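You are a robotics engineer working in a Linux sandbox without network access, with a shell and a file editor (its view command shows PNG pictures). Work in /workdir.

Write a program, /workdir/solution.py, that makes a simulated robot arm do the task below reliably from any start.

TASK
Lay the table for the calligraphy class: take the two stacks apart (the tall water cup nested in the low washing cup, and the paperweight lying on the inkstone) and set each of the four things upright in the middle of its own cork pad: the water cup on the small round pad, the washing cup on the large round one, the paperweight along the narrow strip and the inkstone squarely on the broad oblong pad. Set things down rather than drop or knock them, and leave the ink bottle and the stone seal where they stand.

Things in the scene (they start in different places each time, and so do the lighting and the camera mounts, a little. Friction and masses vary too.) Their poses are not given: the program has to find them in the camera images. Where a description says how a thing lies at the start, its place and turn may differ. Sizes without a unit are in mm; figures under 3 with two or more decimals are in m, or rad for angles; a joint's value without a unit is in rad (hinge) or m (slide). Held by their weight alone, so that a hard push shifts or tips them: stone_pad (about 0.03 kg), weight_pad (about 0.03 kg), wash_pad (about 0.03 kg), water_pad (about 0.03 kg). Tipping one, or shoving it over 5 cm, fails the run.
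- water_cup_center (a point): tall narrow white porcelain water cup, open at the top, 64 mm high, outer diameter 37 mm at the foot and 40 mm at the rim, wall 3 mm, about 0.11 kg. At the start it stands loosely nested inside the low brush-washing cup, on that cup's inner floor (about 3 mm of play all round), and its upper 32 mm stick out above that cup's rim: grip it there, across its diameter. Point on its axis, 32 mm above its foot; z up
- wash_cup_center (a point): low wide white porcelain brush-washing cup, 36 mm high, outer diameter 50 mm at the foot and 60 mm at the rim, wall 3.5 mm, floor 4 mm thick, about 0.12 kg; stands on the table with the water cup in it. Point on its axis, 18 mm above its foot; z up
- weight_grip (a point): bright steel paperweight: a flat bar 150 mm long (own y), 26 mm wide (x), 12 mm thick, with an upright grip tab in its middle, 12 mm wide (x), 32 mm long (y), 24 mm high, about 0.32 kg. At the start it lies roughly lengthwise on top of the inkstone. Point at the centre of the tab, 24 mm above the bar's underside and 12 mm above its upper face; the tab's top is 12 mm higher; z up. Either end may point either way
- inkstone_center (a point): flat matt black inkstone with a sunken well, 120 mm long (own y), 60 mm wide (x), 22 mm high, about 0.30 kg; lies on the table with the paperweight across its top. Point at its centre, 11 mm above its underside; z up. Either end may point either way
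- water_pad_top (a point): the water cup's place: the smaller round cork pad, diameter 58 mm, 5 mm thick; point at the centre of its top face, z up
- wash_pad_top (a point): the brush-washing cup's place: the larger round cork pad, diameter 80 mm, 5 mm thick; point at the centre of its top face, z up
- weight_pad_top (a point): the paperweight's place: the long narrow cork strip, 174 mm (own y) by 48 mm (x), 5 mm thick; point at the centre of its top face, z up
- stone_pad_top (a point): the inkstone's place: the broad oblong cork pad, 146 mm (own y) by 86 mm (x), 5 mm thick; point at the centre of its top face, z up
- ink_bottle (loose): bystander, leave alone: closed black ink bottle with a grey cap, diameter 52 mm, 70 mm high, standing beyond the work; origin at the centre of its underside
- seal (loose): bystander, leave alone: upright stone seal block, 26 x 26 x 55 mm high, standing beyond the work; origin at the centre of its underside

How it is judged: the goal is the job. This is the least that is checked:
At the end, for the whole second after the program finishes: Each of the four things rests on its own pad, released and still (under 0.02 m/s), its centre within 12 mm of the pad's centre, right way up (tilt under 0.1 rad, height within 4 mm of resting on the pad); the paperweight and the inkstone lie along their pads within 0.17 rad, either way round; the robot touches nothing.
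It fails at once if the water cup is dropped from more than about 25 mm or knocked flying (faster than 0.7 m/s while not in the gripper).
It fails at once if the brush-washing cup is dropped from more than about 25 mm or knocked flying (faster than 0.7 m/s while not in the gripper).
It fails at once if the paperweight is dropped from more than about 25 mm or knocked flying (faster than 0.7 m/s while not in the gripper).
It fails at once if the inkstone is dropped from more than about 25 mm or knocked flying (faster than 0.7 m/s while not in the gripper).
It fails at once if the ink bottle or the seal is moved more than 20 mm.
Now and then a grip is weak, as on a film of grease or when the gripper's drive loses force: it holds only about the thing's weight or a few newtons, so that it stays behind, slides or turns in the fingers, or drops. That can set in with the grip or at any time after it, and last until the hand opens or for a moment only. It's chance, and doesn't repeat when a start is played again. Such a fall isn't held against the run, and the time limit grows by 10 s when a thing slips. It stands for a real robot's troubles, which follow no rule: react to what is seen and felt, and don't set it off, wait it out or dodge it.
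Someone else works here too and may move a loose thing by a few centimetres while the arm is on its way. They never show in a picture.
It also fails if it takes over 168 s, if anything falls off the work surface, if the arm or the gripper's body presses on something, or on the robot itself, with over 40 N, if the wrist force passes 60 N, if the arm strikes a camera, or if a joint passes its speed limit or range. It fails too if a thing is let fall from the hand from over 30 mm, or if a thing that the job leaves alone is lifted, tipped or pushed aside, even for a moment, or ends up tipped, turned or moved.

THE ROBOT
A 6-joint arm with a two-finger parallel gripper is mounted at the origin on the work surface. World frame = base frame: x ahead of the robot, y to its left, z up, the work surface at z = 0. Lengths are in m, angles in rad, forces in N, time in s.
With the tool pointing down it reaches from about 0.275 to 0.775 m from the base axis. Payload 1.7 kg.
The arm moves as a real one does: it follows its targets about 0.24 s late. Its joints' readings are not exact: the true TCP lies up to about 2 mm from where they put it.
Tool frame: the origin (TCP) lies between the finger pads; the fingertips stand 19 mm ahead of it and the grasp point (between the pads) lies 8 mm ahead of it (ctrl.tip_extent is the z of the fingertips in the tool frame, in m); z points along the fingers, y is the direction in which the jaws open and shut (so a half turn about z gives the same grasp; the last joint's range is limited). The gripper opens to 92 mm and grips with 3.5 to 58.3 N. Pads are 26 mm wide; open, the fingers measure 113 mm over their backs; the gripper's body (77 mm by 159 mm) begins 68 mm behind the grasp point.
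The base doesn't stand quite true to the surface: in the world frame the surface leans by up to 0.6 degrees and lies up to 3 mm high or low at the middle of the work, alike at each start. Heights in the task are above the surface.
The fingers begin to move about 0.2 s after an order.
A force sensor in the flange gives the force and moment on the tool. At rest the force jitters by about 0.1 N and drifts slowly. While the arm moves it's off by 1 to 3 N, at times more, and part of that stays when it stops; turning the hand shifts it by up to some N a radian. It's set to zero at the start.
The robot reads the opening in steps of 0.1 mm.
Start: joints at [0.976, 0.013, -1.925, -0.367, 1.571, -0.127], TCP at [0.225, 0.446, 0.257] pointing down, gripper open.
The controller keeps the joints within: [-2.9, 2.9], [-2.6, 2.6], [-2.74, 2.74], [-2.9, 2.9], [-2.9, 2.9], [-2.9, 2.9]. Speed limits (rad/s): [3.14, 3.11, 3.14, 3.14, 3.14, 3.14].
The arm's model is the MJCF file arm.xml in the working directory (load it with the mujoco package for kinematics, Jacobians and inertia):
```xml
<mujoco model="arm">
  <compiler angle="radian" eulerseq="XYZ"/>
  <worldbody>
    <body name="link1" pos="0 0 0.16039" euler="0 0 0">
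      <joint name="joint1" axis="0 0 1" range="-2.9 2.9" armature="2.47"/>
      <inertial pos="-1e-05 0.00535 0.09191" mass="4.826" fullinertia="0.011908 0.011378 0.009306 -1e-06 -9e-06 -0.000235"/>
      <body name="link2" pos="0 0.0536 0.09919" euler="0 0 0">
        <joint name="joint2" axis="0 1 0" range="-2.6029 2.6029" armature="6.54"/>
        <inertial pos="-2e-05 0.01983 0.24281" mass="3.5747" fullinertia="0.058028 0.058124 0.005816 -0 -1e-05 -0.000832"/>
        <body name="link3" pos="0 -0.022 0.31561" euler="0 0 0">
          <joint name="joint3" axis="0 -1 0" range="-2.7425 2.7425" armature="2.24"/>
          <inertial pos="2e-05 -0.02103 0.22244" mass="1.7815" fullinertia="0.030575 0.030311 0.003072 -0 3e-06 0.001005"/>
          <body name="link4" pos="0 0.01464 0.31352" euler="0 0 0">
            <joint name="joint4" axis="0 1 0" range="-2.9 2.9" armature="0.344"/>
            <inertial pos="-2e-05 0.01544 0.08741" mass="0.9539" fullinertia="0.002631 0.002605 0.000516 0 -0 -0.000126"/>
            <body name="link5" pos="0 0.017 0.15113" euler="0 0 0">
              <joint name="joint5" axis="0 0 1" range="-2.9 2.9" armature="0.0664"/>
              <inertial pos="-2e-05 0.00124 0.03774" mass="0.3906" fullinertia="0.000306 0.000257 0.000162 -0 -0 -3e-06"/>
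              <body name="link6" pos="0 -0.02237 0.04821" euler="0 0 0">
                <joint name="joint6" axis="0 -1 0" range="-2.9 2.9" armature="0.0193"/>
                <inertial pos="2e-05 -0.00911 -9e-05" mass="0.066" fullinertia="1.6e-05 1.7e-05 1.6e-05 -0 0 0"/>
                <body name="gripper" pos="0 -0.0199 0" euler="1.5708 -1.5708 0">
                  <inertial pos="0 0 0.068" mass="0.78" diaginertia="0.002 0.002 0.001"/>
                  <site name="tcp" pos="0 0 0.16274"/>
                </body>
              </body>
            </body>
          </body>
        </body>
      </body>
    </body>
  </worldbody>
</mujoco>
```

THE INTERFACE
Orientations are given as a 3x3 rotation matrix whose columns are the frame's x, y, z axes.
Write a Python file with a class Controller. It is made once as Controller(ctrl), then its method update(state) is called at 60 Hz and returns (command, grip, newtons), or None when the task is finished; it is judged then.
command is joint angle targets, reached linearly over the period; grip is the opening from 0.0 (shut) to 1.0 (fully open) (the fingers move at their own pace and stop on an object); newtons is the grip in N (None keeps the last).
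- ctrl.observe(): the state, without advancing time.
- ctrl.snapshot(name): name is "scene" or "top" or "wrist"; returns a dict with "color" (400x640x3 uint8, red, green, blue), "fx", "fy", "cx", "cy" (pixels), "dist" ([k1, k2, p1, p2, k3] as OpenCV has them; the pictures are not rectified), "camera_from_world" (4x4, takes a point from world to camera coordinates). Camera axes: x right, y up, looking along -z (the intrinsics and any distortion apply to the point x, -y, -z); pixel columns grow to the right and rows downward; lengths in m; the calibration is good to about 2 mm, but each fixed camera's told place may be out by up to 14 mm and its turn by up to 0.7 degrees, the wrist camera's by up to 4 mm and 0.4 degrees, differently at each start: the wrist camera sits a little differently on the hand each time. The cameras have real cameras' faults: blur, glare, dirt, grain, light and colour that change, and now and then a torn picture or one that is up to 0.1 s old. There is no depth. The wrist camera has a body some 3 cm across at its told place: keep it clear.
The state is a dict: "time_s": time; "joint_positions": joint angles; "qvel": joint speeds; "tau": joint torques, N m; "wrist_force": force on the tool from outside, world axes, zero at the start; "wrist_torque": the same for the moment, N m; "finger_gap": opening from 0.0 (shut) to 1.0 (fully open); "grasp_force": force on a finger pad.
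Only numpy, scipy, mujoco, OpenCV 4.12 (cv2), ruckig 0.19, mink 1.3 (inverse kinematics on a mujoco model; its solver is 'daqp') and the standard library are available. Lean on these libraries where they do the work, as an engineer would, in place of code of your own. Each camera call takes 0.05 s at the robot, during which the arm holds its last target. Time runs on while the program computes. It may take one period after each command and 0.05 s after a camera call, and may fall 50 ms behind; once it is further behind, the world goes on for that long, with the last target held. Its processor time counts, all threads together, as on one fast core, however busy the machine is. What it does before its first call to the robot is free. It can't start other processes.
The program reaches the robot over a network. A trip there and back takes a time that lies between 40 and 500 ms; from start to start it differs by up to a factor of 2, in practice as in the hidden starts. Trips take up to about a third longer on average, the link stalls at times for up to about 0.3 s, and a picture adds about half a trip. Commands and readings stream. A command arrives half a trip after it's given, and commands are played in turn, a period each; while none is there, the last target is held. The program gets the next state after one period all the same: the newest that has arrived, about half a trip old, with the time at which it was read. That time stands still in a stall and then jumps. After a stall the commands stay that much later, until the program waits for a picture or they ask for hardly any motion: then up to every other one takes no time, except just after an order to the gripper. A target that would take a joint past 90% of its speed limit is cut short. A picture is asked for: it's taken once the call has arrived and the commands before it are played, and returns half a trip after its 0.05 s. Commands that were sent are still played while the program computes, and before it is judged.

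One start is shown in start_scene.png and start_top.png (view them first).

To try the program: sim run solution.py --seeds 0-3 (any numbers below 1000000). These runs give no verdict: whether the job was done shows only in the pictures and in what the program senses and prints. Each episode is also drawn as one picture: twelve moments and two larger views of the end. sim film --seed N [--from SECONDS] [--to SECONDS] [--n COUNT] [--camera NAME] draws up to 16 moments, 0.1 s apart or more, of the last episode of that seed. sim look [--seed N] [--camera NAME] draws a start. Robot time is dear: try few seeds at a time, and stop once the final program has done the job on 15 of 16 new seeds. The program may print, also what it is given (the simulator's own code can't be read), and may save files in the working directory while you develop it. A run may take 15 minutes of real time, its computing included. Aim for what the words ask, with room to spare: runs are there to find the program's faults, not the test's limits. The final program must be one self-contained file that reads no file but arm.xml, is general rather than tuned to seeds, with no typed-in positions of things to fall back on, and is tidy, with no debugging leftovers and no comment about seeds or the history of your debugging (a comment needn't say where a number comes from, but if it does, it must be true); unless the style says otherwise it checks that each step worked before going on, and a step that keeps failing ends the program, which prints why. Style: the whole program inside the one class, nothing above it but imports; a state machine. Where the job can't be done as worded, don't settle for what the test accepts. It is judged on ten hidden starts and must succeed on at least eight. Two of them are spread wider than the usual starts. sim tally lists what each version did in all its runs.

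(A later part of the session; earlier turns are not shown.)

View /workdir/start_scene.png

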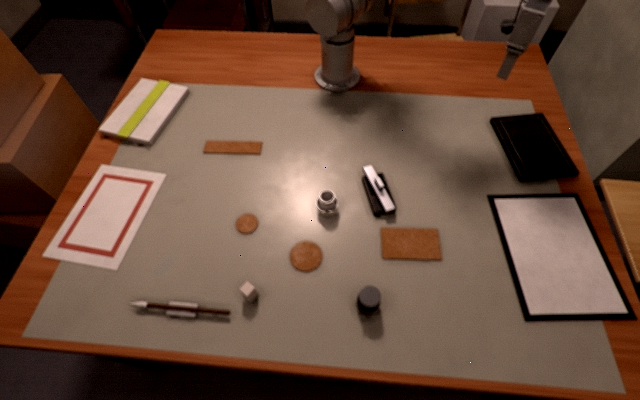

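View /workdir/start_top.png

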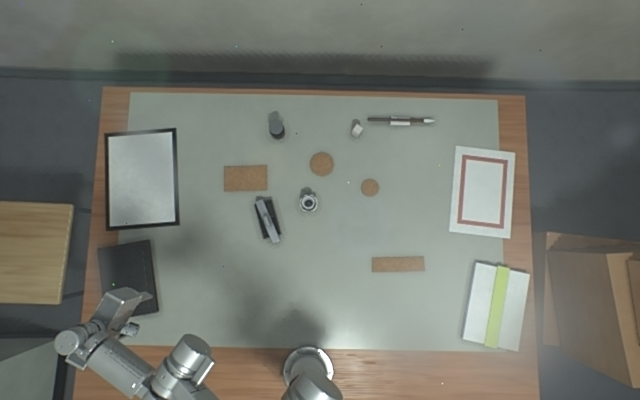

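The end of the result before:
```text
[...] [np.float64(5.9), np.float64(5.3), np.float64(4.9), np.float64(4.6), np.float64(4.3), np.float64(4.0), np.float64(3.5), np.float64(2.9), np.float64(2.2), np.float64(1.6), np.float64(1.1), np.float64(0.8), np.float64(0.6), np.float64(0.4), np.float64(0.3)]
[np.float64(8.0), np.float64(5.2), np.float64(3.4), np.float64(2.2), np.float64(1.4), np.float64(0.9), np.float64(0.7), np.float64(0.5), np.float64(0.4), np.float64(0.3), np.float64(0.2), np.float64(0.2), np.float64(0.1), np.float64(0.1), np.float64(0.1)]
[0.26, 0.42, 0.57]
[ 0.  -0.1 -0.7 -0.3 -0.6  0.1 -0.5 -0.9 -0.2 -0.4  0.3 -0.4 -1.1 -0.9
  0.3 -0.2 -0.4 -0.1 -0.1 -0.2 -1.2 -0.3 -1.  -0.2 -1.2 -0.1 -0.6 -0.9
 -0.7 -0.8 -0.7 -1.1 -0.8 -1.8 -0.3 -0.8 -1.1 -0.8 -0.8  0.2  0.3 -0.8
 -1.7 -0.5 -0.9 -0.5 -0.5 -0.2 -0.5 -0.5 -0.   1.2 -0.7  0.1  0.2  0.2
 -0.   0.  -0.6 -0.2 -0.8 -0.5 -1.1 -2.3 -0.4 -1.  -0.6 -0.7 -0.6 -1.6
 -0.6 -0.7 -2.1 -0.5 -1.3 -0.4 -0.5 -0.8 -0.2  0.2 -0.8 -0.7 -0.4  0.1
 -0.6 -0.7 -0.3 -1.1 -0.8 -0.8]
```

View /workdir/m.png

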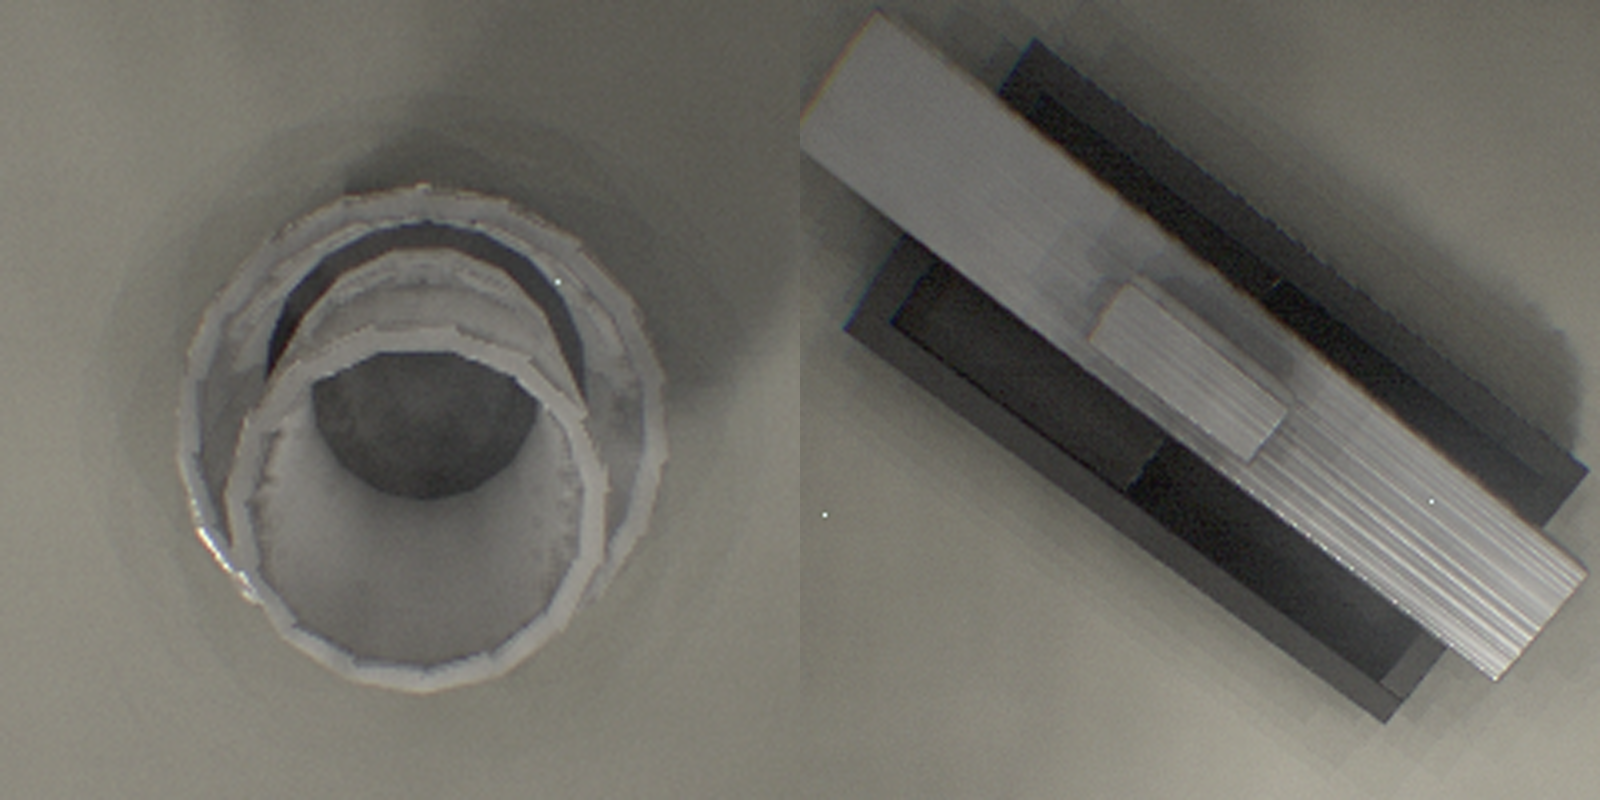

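```bash
cd /workdir; cat > vis.txt <<'E'
    # ------------------------------------------------------------------ vision

    def make_view(self, shot):
        """Undistort a snapshot and split it into brightness, warmth and a validity mask."""
        k = np.array([[shot["fx"], 0, shot["cx"]], [0, shot["fy"], shot["cy"]], [0, 0, 1]])
        log = np.log(cv2.undistort(shot["color"], k, shot["dist"]).astype(np.float32) + 20)
        mask = np.zeros(log.shape[:2], np.float32)
        mask[5:-5, 5:-5] = 1
        return SimpleNamespace(k=k, camera=np.linalg.inv(shot["camera_from_world"]), mask=mask,
                               layers=np.dstack([log.mean(2), log[..., 0] - log[..., 2]]))

    @staticmethod
    def projection(view):
        return view.k @ np.diag([1, -1, -1]) @ np.linalg.inv(view.camera)[:3]

    def project(self, view, points):
        matrix = self.projection(view)
        pixels = points @ matrix[:, :3].T + matrix[:, 3]
        return (pixels[..., :2] / pixels[..., 2:]).astype(np.float32)

    def hide(self, view, points):
        """A copy of the view with the convex hull of the world points masked out."""
        hull = cv2.convexHull(self.project(view, points).astype(np.int32))
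        return SimpleNamespace(**{**vars(view), "mask": cv2.fillConvexPoly(view.mask.copy(), hull, 0)})

    @staticmethod
    def turn(yaw):
        return np.array([[np.cos(yaw), -np.sin(yaw)], [np.sin(yaw), np.cos(yaw)]])

    @staticmethod
    def outline(size, spacing):
        """Points, outward normals and weights along a circle (radius,) or an oblong (half sides)."""
        if len(size) == 1:
            angles = np.linspace(0, 2 * np.pi, int(2 * np.pi * size[0] / spacing), endpoint=False)
            normals = np.c_[np.cos(angles), np.sin(angles)]
            return size[0] * normals, normals, np.full(len(angles), 1 / len(angles))
        sides = []
        for axis, sign in itertools.product((0, 1), (-1, 1)):
            count = max(3, int(2 * size[1 - axis] / spacing))
            side = np.zeros((count, 5))
            side[:, axis] = sign * size[axis]
            side[:, 1 - axis] = np.linspace(-0.9, 0.9, count) * size[1 - axis]
            side[:, 2 + axis] = sign
            side[:, 4] = count ** -0.5  # short sides count for more than their length
            sides.append(side)
        sides = np.vstack(sides)
        return sides[:, :2], sides[:, 2:4], sides[:, 4] / sides[:, 4].sum()

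    def edge_field(self, view, kind, z, corner, cell, shape):
        """Edge directions of one kind on a level grid at height z, each of length up to 1."""
        matrix = self.projection(view)
        warp = np.c_[matrix[:, :2] * cell, matrix @ np.r_[corner, z, 1]]
        flags = cv2.INTER_LINEAR | cv2.WARP_INVERSE_MAP
        cell_pixels = cell * view.k[0, 0] / (view.camera[2, 3] - z)
        smooth = cv2.GaussianBlur(view.layers, (0, 0), 0.5 * cell_pixels)
        flat = cv2.warpPerspective(smooth, warp, shape, flags=flags, borderMode=cv2.BORDER_REPLICATE)
        valid = cv2.warpPerspective(view.mask, warp, shape, flags=flags)[..., None]
        gains, faint = self.EDGES[kind]
        gx, gy = (cv2.Sobel(flat, -1, *order, scale=1 / 8) * np.float32(gains) for order in ((1, 0), (0, 1)))
        if kind == "steel":  # either polarity: the angles are doubled
            field = np.dstack([(gx * gx - gy * gy).sum(2), (2 * gx * gy).sum(2)])
            return valid * field / ((gx * gx + gy * gy).sum(2, keepdims=True) + faint ** 2)
        field = np.dstack([gx.sum(2), gy.sum(2)])
        return valid * field / np.sqrt((field * field).sum(2, keepdims=True) + faint ** 2)

    def match(self, view, edges, centre, reach, base, yaws, cell):
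        """Score an edge model at every place within reach of centre: (places, scores, best yaws)."""
        half = np.ceil(np.broadcast_to(reach, 2) / cell).astype(int)
        rim = int(max(np.linalg.norm(size) for _, _, size, _ in edges) / cell) + 2
        corner, shape = centre - (half + rim) * cell, tuple(2 * (half + rim) + 1)
        scores = np.zeros((len(yaws), 2 * half[1] + 1, 2 * half[0] + 1), np.float32)
        for kind, z, size, share in edges:
            field = self.edge_field(view, kind, base + z, corner, cell, shape)
            points, normals, weights = self.outline(size, cell)
            for score, yaw in zip(scores, yaws):
                cells = np.rint(points @ self.turn(yaw).T / cell).astype(int) + rim
                angles = (np.arctan2(normals[:, 1], normals[:, 0]) + yaw) * (2 if kind == "steel" else 1)
                template = np.zeros((2 * rim + 1, 2 * rim + 1, 2), np.float32)
                np.add.at(template, (cells[:, 1], cells[:, 0]),
                          share * weights[:, None] * np.c_[np.cos(angles), np.sin(angles)])
                score += cv2.matchTemplate(field, template, cv2.TM_CCORR)
        grid = np.dstack(np.meshgrid(*(np.arange(-n, n + 1) for n in half)))
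        return centre + grid * cell, scores.max(0), np.asarray(yaws)[scores.argmax(0)]

    def find_edges(self, view, name, pose, window):
        """Search across the model's outlines for the real edges.

        Returns a row for each visible outline point: point (2), normal (2), its height, the
        world x, y of the edge at that height, its weight and whether the edge is distinct.
        """
        rotation, eye, rows = self.turn(pose[3]), view.camera[:3, 3], []
        across = np.arange(-window, window + 1e-6, 0.00025)
        smooth = cv2.GaussianBlur(view.layers, (0, 0), 0.8)
        for kind, z, size, share in self.MODELS[name]:
            points, normals, weights = self.outline(size, 0.003)
            spots, outward = points @ rotation.T + pose[:2], normals @ rotation.T
            heights = np.full(len(points), z)
            if kind in ("cork", "dark"):  # a side that faces the camera ends at its lower edge
                heights[((eye[:2] - spots) * outward).sum(1) > 0] = 0
            profile, visible = 0, True
            for along in (-0.001, 0, 0.001):
                line = (spots + along * outward[:, ::-1] * [-1, 1])[:, None] + across[:, None] * outward[:, None]
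                level = np.broadcast_to(pose[2] + heights[:, None], line.shape[:2])
                pixels = self.project(view, np.dstack([line, level]))
                profile = profile + cv2.remap(smooth, pixels, None, cv2.INTER_LINEAR) / 3
                visible = visible & (cv2.remap(view.mask, pixels, None, cv2.INTER_LINEAR).min(1) > 0.9)
            gains, faint = self.EDGES[kind]
            slope = np.gradient(profile, axis=1) * 4 * gains
            slope = np.linalg.norm(slope, axis=2) if kind == "steel" else slope.sum(2)
            peak = (slope * np.exp(-(across / window) ** 2))[:, 1:-1].argmax(1) + 1
            before, top, after = (slope[np.arange(len(peak)), peak + i] for i in (-1, 0, 1))
            shift = across[peak] + 0.00025 * np.clip((after - before) / (2 * (2 * top - before - after) + 1e-9), -1, 1)
            rows.append(np.c_[points, normals, heights, spots + shift[:, None] * outward,
                              share * weights, top > faint][visible])
        return np.vstack(rows)

    def refine(self, view, name, pose, height_play):
        """Fit a pose (x, y, z, yaw) to the edges near it: pose, share of outline that fits, share seen."""
        eye, start = view.camera[:3, 3], pose.copy()
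        for window in (0.003, 0.002, 0.0015):
            rows = self.find_edges(view, name, pose, window)
            seen, rows = rows[:, 7].sum(), rows[rows[:, 8] > 0]
            if len(rows) < 10:
                return pose, 0.0, seen
            rays = (rows[:, 5:7] - eye[:2]) / (eye[2] - pose[2] - rows[:, 4:5])

            def misses(p):
                spots = eye[:2] + rays * (eye[2] - p[2] - rows[:, 4:5])
                local = (spots - p[:2]) @ self.turn(p[3]) - rows[:, :2]
                return (local * rows[:, 2:4]).sum(1) / 0.0005

            play = np.array([0.02, 0.02, height_play, 0.3 if self.is_long(name) else 1e-4])
            step = least_squares(lambda u: np.r_[misses(start + u * play), u], (pose - start) / play,
                                 loss="soft_l1", max_nfev=12).x
            pose = start + step * play
        return pose, rows[np.abs(misses(pose)) < 1.6, 7].sum(), seen

    def detect(self, view, name, guess, reach, bases, yaw_reach, height_play=0.003):
        """The best pose of a thing or pad near a guess, with the shares of its outline fitting and seen."""
        count = int(yaw_reach / 0.035) if self.is_long(name) else 0
        yaws = guess[3] + 0.035 * np.arange(-count, count + 1)
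        found = []
        for base in bases:
            places, scores, turns = self.match(view, self.MODELS[name], guess[:2], reach, base, yaws,
                                               0.0015 if count else 0.001)
            best = np.unravel_index(scores.argmax(), scores.shape)
            found.append((scores[best], np.r_[places[best], base, turns[best]]))
        score, pose = max(found, key=lambda entry: entry[0])
        pose, fit, seen = self.refine(view, name, pose, height_play)
        return SimpleNamespace(pose=pose, score=score, fit=fit, seen=seen)

    def is_long(self, name):
        return len(self.MODELS[name][0][2]) == 2

    def candidates(self, views, name, taken):
        """Likely poses of a thing in the fixed cameras' pictures, best first, away from taken discs."""
        edges = self.FAR_MODELS.get(name) or self.MODELS[name]
        long = len(edges[0][2]) == 2
        yaws = np.arange(0, np.pi, min(0.0035 / edges[0][2][0], 0.3)) if long else [0.0]
        maps = [self.match(view, edges, self.AREA_CENTRE, self.AREA_REACH, 0.0, yaws, 0.003) for view in views]
        places, own, turns = maps[0]
        slack = cv2.getStructuringElement(cv2.MORPH_ELLIPSE, (21, 21))  # the cameras disagree by up to 3 cm
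        total = own + sum(0.6 * cv2.dilate(scores, slack) for _, scores, _ in maps[1:])
        total[np.linalg.norm(places, axis=2) > self.REACH[1] + 0.03] = -1
        for x, y, radius, _ in taken:
            total[np.linalg.norm(places - (x, y), axis=2) < radius] = -1
        poses = []
        for _ in range(3):
            best = np.unravel_index(total.argmax(), total.shape)
            poses.append(np.r_[places[best], 0.0, turns[best], total[best]])
            total[np.linalg.norm(places - places[best], axis=2) < 0.05] = -1
        return poses
E
cat > head.txt <<'E'
import itertools
from types import SimpleNamespace
import cv2
import numpy as np
from scipy.optimize import least_squares
class V:
    REACH=(0.29,0.76)
    AREA_CENTRE=np.array([0.5,0.0]); AREA_REACH=(0.30,0.45)
    EDGES = {"cork": ((0, -1), 0.02), "dark": ((1, 0), 0.04), "bright": ((-1, 0), 0.012),
             "hollow": ((1, 0), 0.012), "steel": ((1, 1.5), 0.015)}
    MODELS = {
        "water": [("bright", 0.064, (0.020,), 0.5), ("hollow", 0.064, (0.017,), 0.5)],
        "wash": [("bright", 0.036, (0.030,), 0.5), ("hollow", 0.036, (0.0265,), 0.5)],
        "weight": [("steel", 0.012, (0.075, 0.013), 0.7), ("steel", 0.036, (0.016, 0.006), 0.3)],
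        "stone": [("dark", 0.022, (0.060, 0.030), 1.0)],
        "water_pad": [("cork", 0.005, (0.029,), 1.0)],
        "wash_pad": [("cork", 0.005, (0.040,), 1.0)],
        "weight_pad": [("cork", 0.005, (0.087, 0.024), 1.0)],
        "stone_pad": [("cork", 0.005, (0.073, 0.043), 1.0)],
    }
    FAR_MODELS = {
        "water": [("bright", 0.068, (0.022,), 0.3), ("hollow", 0.068, (0.015,), 0.4), ("steel", 0.036, (0.031,), 0.3)],
        "weight": [("steel", 0.034, (0.075, 0.013), 0.5), ("dark", 0.016, (0.060, 0.032), 0.5)],
        "bottle": [("dark", 0.045, (0.026,), 0.5),("dark", 0.02, (0.026,), 0.5)],
        "seal": [("bright", 0.055, (0.013, 0.013), 1.0)],
    }
E
cat > t1.py <<'E'
import pickle,glob,time
exec(open('head.txt').read()+open('vis.txt').read())
v=V();cv2.setNumThreads(1);np.set_printoptions(precision=4,suppress=True)
def draw(im,view,edges,pose,col):
    for k,z,size,_ in edges:
        p,_,_=v.outline(size,.004);p=p@v.turn(pose[3]).T+pose[:2]
        for u in v.project(view,np.c_[p,np.full(len(p),pose[2]+z)]): cv2.circle(im,tuple(np.rint(u*16).astype(int).tolist()),8,col,-1,cv2.LINE_AA,4)
if __name__=='__main__':
  P0=pickle.load(open(sorted(glob.glob('d/p_*'))[0],'rb'))[0][0]
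  ims=[]
  for i in [1,2,3,4,5,6]+list(range(8,26)):
    s=dict(P0);s['color']=cv2.imread(f'pics/look_{i}.png')[...,::-1].copy();view=v.make_view(s)
    im=cv2.undistort(s['color'],view.k,s['dist'])[...,::-1].copy();taken=[];t=time.time();o=''
    for n,col in zip(['stone_pad','weight_pad','wash_pad','water_pad','weight','water','bottle','seal'],[(255,0,0)]*4+[(0,255,0),(0,0,255),(255,0,255),(0,255,255)]):
        c=v.candidates([view],n,taken);e=v.FAR_MODELS.get(n) or v.MODELS[n];draw(im,view,e[:1],c[0],col);o+=f' {n}:{c[0][4]:.2f}/{c[1][4]:.2f}'
        size=e[0][2]
        for a in ([0] if len(size)==1 else np.linspace(-1,1,5)*(size[0]-size[1])): taken.append([*(c[0][:2]+v.turn(c[0][3])[:,0]*a),size[-1]+.025,0])
    print(i,round(time.time()-t,2),o);ims.append(cv2.resize(im[70:310,150:490],None,fx=1.4,fy=1.4))
  cv2.imwrite('m.png',np.vstack([np.hstack(ims[i:i+4]) for i in range(0,24,4)]))
E
python t1.py
```

View /workdir/m.png

```text
1 8.1  stone_pad:0.94/0.42 weight_pad:0.94/0.47 wash_pad:0.96/0.60 water_pad:0.95/0.25 weight:0.77/0.43 water:0.73/0.39 bottle:0.58/0.46 seal:0.89/0.64
2 7.35  stone_pad:0.95/0.44 weight_pad:0.93/0.49 wash_pad:0.95/0.53 water_pad:0.95/0.22 weight:0.68/0.43 water:0.71/0.28 bottle:0.63/0.51 seal:0.91/0.64
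3 8.25  stone_pad:0.94/0.41 weight_pad:0.93/0.60 wash_pad:0.95/0.56 water_pad:0.95/0.23 weight:0.64/0.36 water:0.73/0.38 bottle:0.69/0.51 seal:0.52/0.50
4 7.71  stone_pad:0.95/0.43 weight_pad:0.94/0.48 wash_pad:0.96/0.46 water_pad:0.95/0.23 weight:0.75/0.38 water:0.55/0.32 bottle:0.65/0.37 seal:0.90/0.65
5 6.89  stone_pad:0.91/0.44 weight_pad:0.93/0.51 wash_pad:0.96/0.65 water_pad:0.95/0.28 weight:0.72/0.43 water:0.74/0.35 bottle:0.61/0.53 seal:0.87/0.63
6 8.01  stone_pad:0.94/0.44 weight_pad:0.94/0.47 wash_pad:0.96/0.59 water_pad:0.95/0.36 weight:0.78/0.43 water:0.67/0.30 bottle:0.58/0.43 seal:0.93/0.64
8 9.25  stone_pad:0.94/0.58 weight_pad:0.93/0.48 wash_pad:0.95/0.53 water_pad:0.96/0.23 weight:0.72/0.42 water:0.60/0.32 bottle:0.72/0.54 seal:0.59/0.51
9 8.38  stone_pad:0.94/0.42 weight_pad:0.93/0.49 wash_pad:0.95/0.60 water_pad:0.95/0.27 weight:0.77/0.43 water:0.86/0.39 bottle:0.62/0.57 seal:0.91/0.63
10 8.37  stone_pad:0.94/0.44 weight_pad:0.94/0.57 wash_pad:0.95/0.65 water_pad:0.94/0.32 weight:0.70/0.44 water:0.67/0.30 bottle:0.59/0.49 seal:0.91/0.67
11 7.58  stone_pad:0.94/0.50 weight_pad:0.93/0.50 wash_pad:0.96/0.54 water_pad:0.96/0.25 weight:0.75/0.43 water:0.85/0.35 bottle:0.59/0.56 seal:0.90/0.62
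12 7.79  stone_pad:0.92/0.38 weight_pad:0.80/0.40 wash_pad:0.86/0.47 water_pad:0.93/0.20 weight:0.73/0.41 water:0.62/0.28 bottle:0.62/0.45 seal:0.79/0.51
13 9.16  stone_pad:0.95/0.48 weight_pad:0.93/0.56 wash_pad:0.96/0.62 water_pad:0.96/0.24 weight:0.72/0.39 water:0.79/0.25 bottle:0.60/0.52 seal:0.94/0.56
14 8.69  stone_pad:0.91/0.44 weight_pad:0.89/0.63 wash_pad:0.94/0.54 water_pad:0.95/0.23 weight:0.60/0.36 water:0.63/0.31 bottle:0.42/0.37 seal:0.66/0.59
15 7.17  stone_pad:0.94/0.45 weight_pad:0.92/0.47 wash_pad:0.94/0.63 water_pad:0.95/0.26 weight:0.62/0.41 water:0.77/0.25 bottle:0.60/0.57 seal:0.87/0.64
16 9.29  stone_pad:0.95/0.41 weight_pad:0.94/0.58 wash_pad:0.95/0.53 water_pad:0.95/0.23 weight:0.75/0.36 water:0.67/0.37 bottle:0.73/0.48 seal:0.61/0.58
17 6.96  stone_pad:0.94/0.46 weight_pad:0.94/0.59 wash_pad:0.95/0.46 water_pad:0.94/0.29 weight:0.68/0.36 water:0.67/0.27 bottle:0.57/0.52 seal:0.91/0.55
18 7.35  stone_pad:0.94/0.42 weight_pad:0.94/0.48 wash_pad:0.95/0.63 water_pad:0.95/0.22 weight:0.76/0.35 water:0.75/0.38 bottle:0.64/0.55 seal:0.55/0.49
19 8.47  stone_pad:0.95/0.55 weight_pad:0.95/0.47 wash_pad:0.96/0.50 water_pad:0.96/0.24 weight:0.77/0.41 water:0.77/0.28 bottle:0.44/0.33 seal:0.66/0.54
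20 8.63  stone_pad:0.93/0.50 weight_pad:0.93/0.46 wash_pad:0.95/0.55 water_pad:0.95/0.24 weight:0.72/0.37 water:0.71/0.22 bottle:0.47/0.46 seal:0.91/0.62
21 8.19  stone_pad:0.94/0.58 weight_pad:0.93/0.47 wash_pad:0.95/0.49 water_pad:0.95/0.26 weight:0.72/0.42 water:0.76/0.36 bottle:0.61/0.53 seal:0.74/0.67
22 8.58  stone_pad:0.95/0.46 weight_pad:0.94/0.47 wash_pad:0.95/0.59 water_pad:0.96/0.34 weight:0.69/0.46 water:0.78/0.25 bottle:0.77/0.47 seal:0.91/0.64
23 8.09  stone_pad:0.94/0.47 weight_pad:0.94/0.47 wash_pad:0.78/0.64 water_pad:0.95/0.23 weight:0.76/0.46 water:0.76/0.25 bottle:0.68/0.57 seal:0.90/0.56
24 9.17  stone_pad:0.94/0.45 weight_pad:0.94/0.61 wash_pad:0.96/0.49 water_pad:0.95/0.24 weight:0.70/0.40 water:0.75/0.35 bottle:0.68/0.53 seal:0.93/0.66
25 9.28  stone_pad:0.94/0.41 weight_pad:0.94/0.53 wash_pad:0.95/0.57 water_pad:0.95/0.21 weight:0.64/0.34 water:0.72/0.26 bottle:0.59/0.48 seal:0.65/0.60
```

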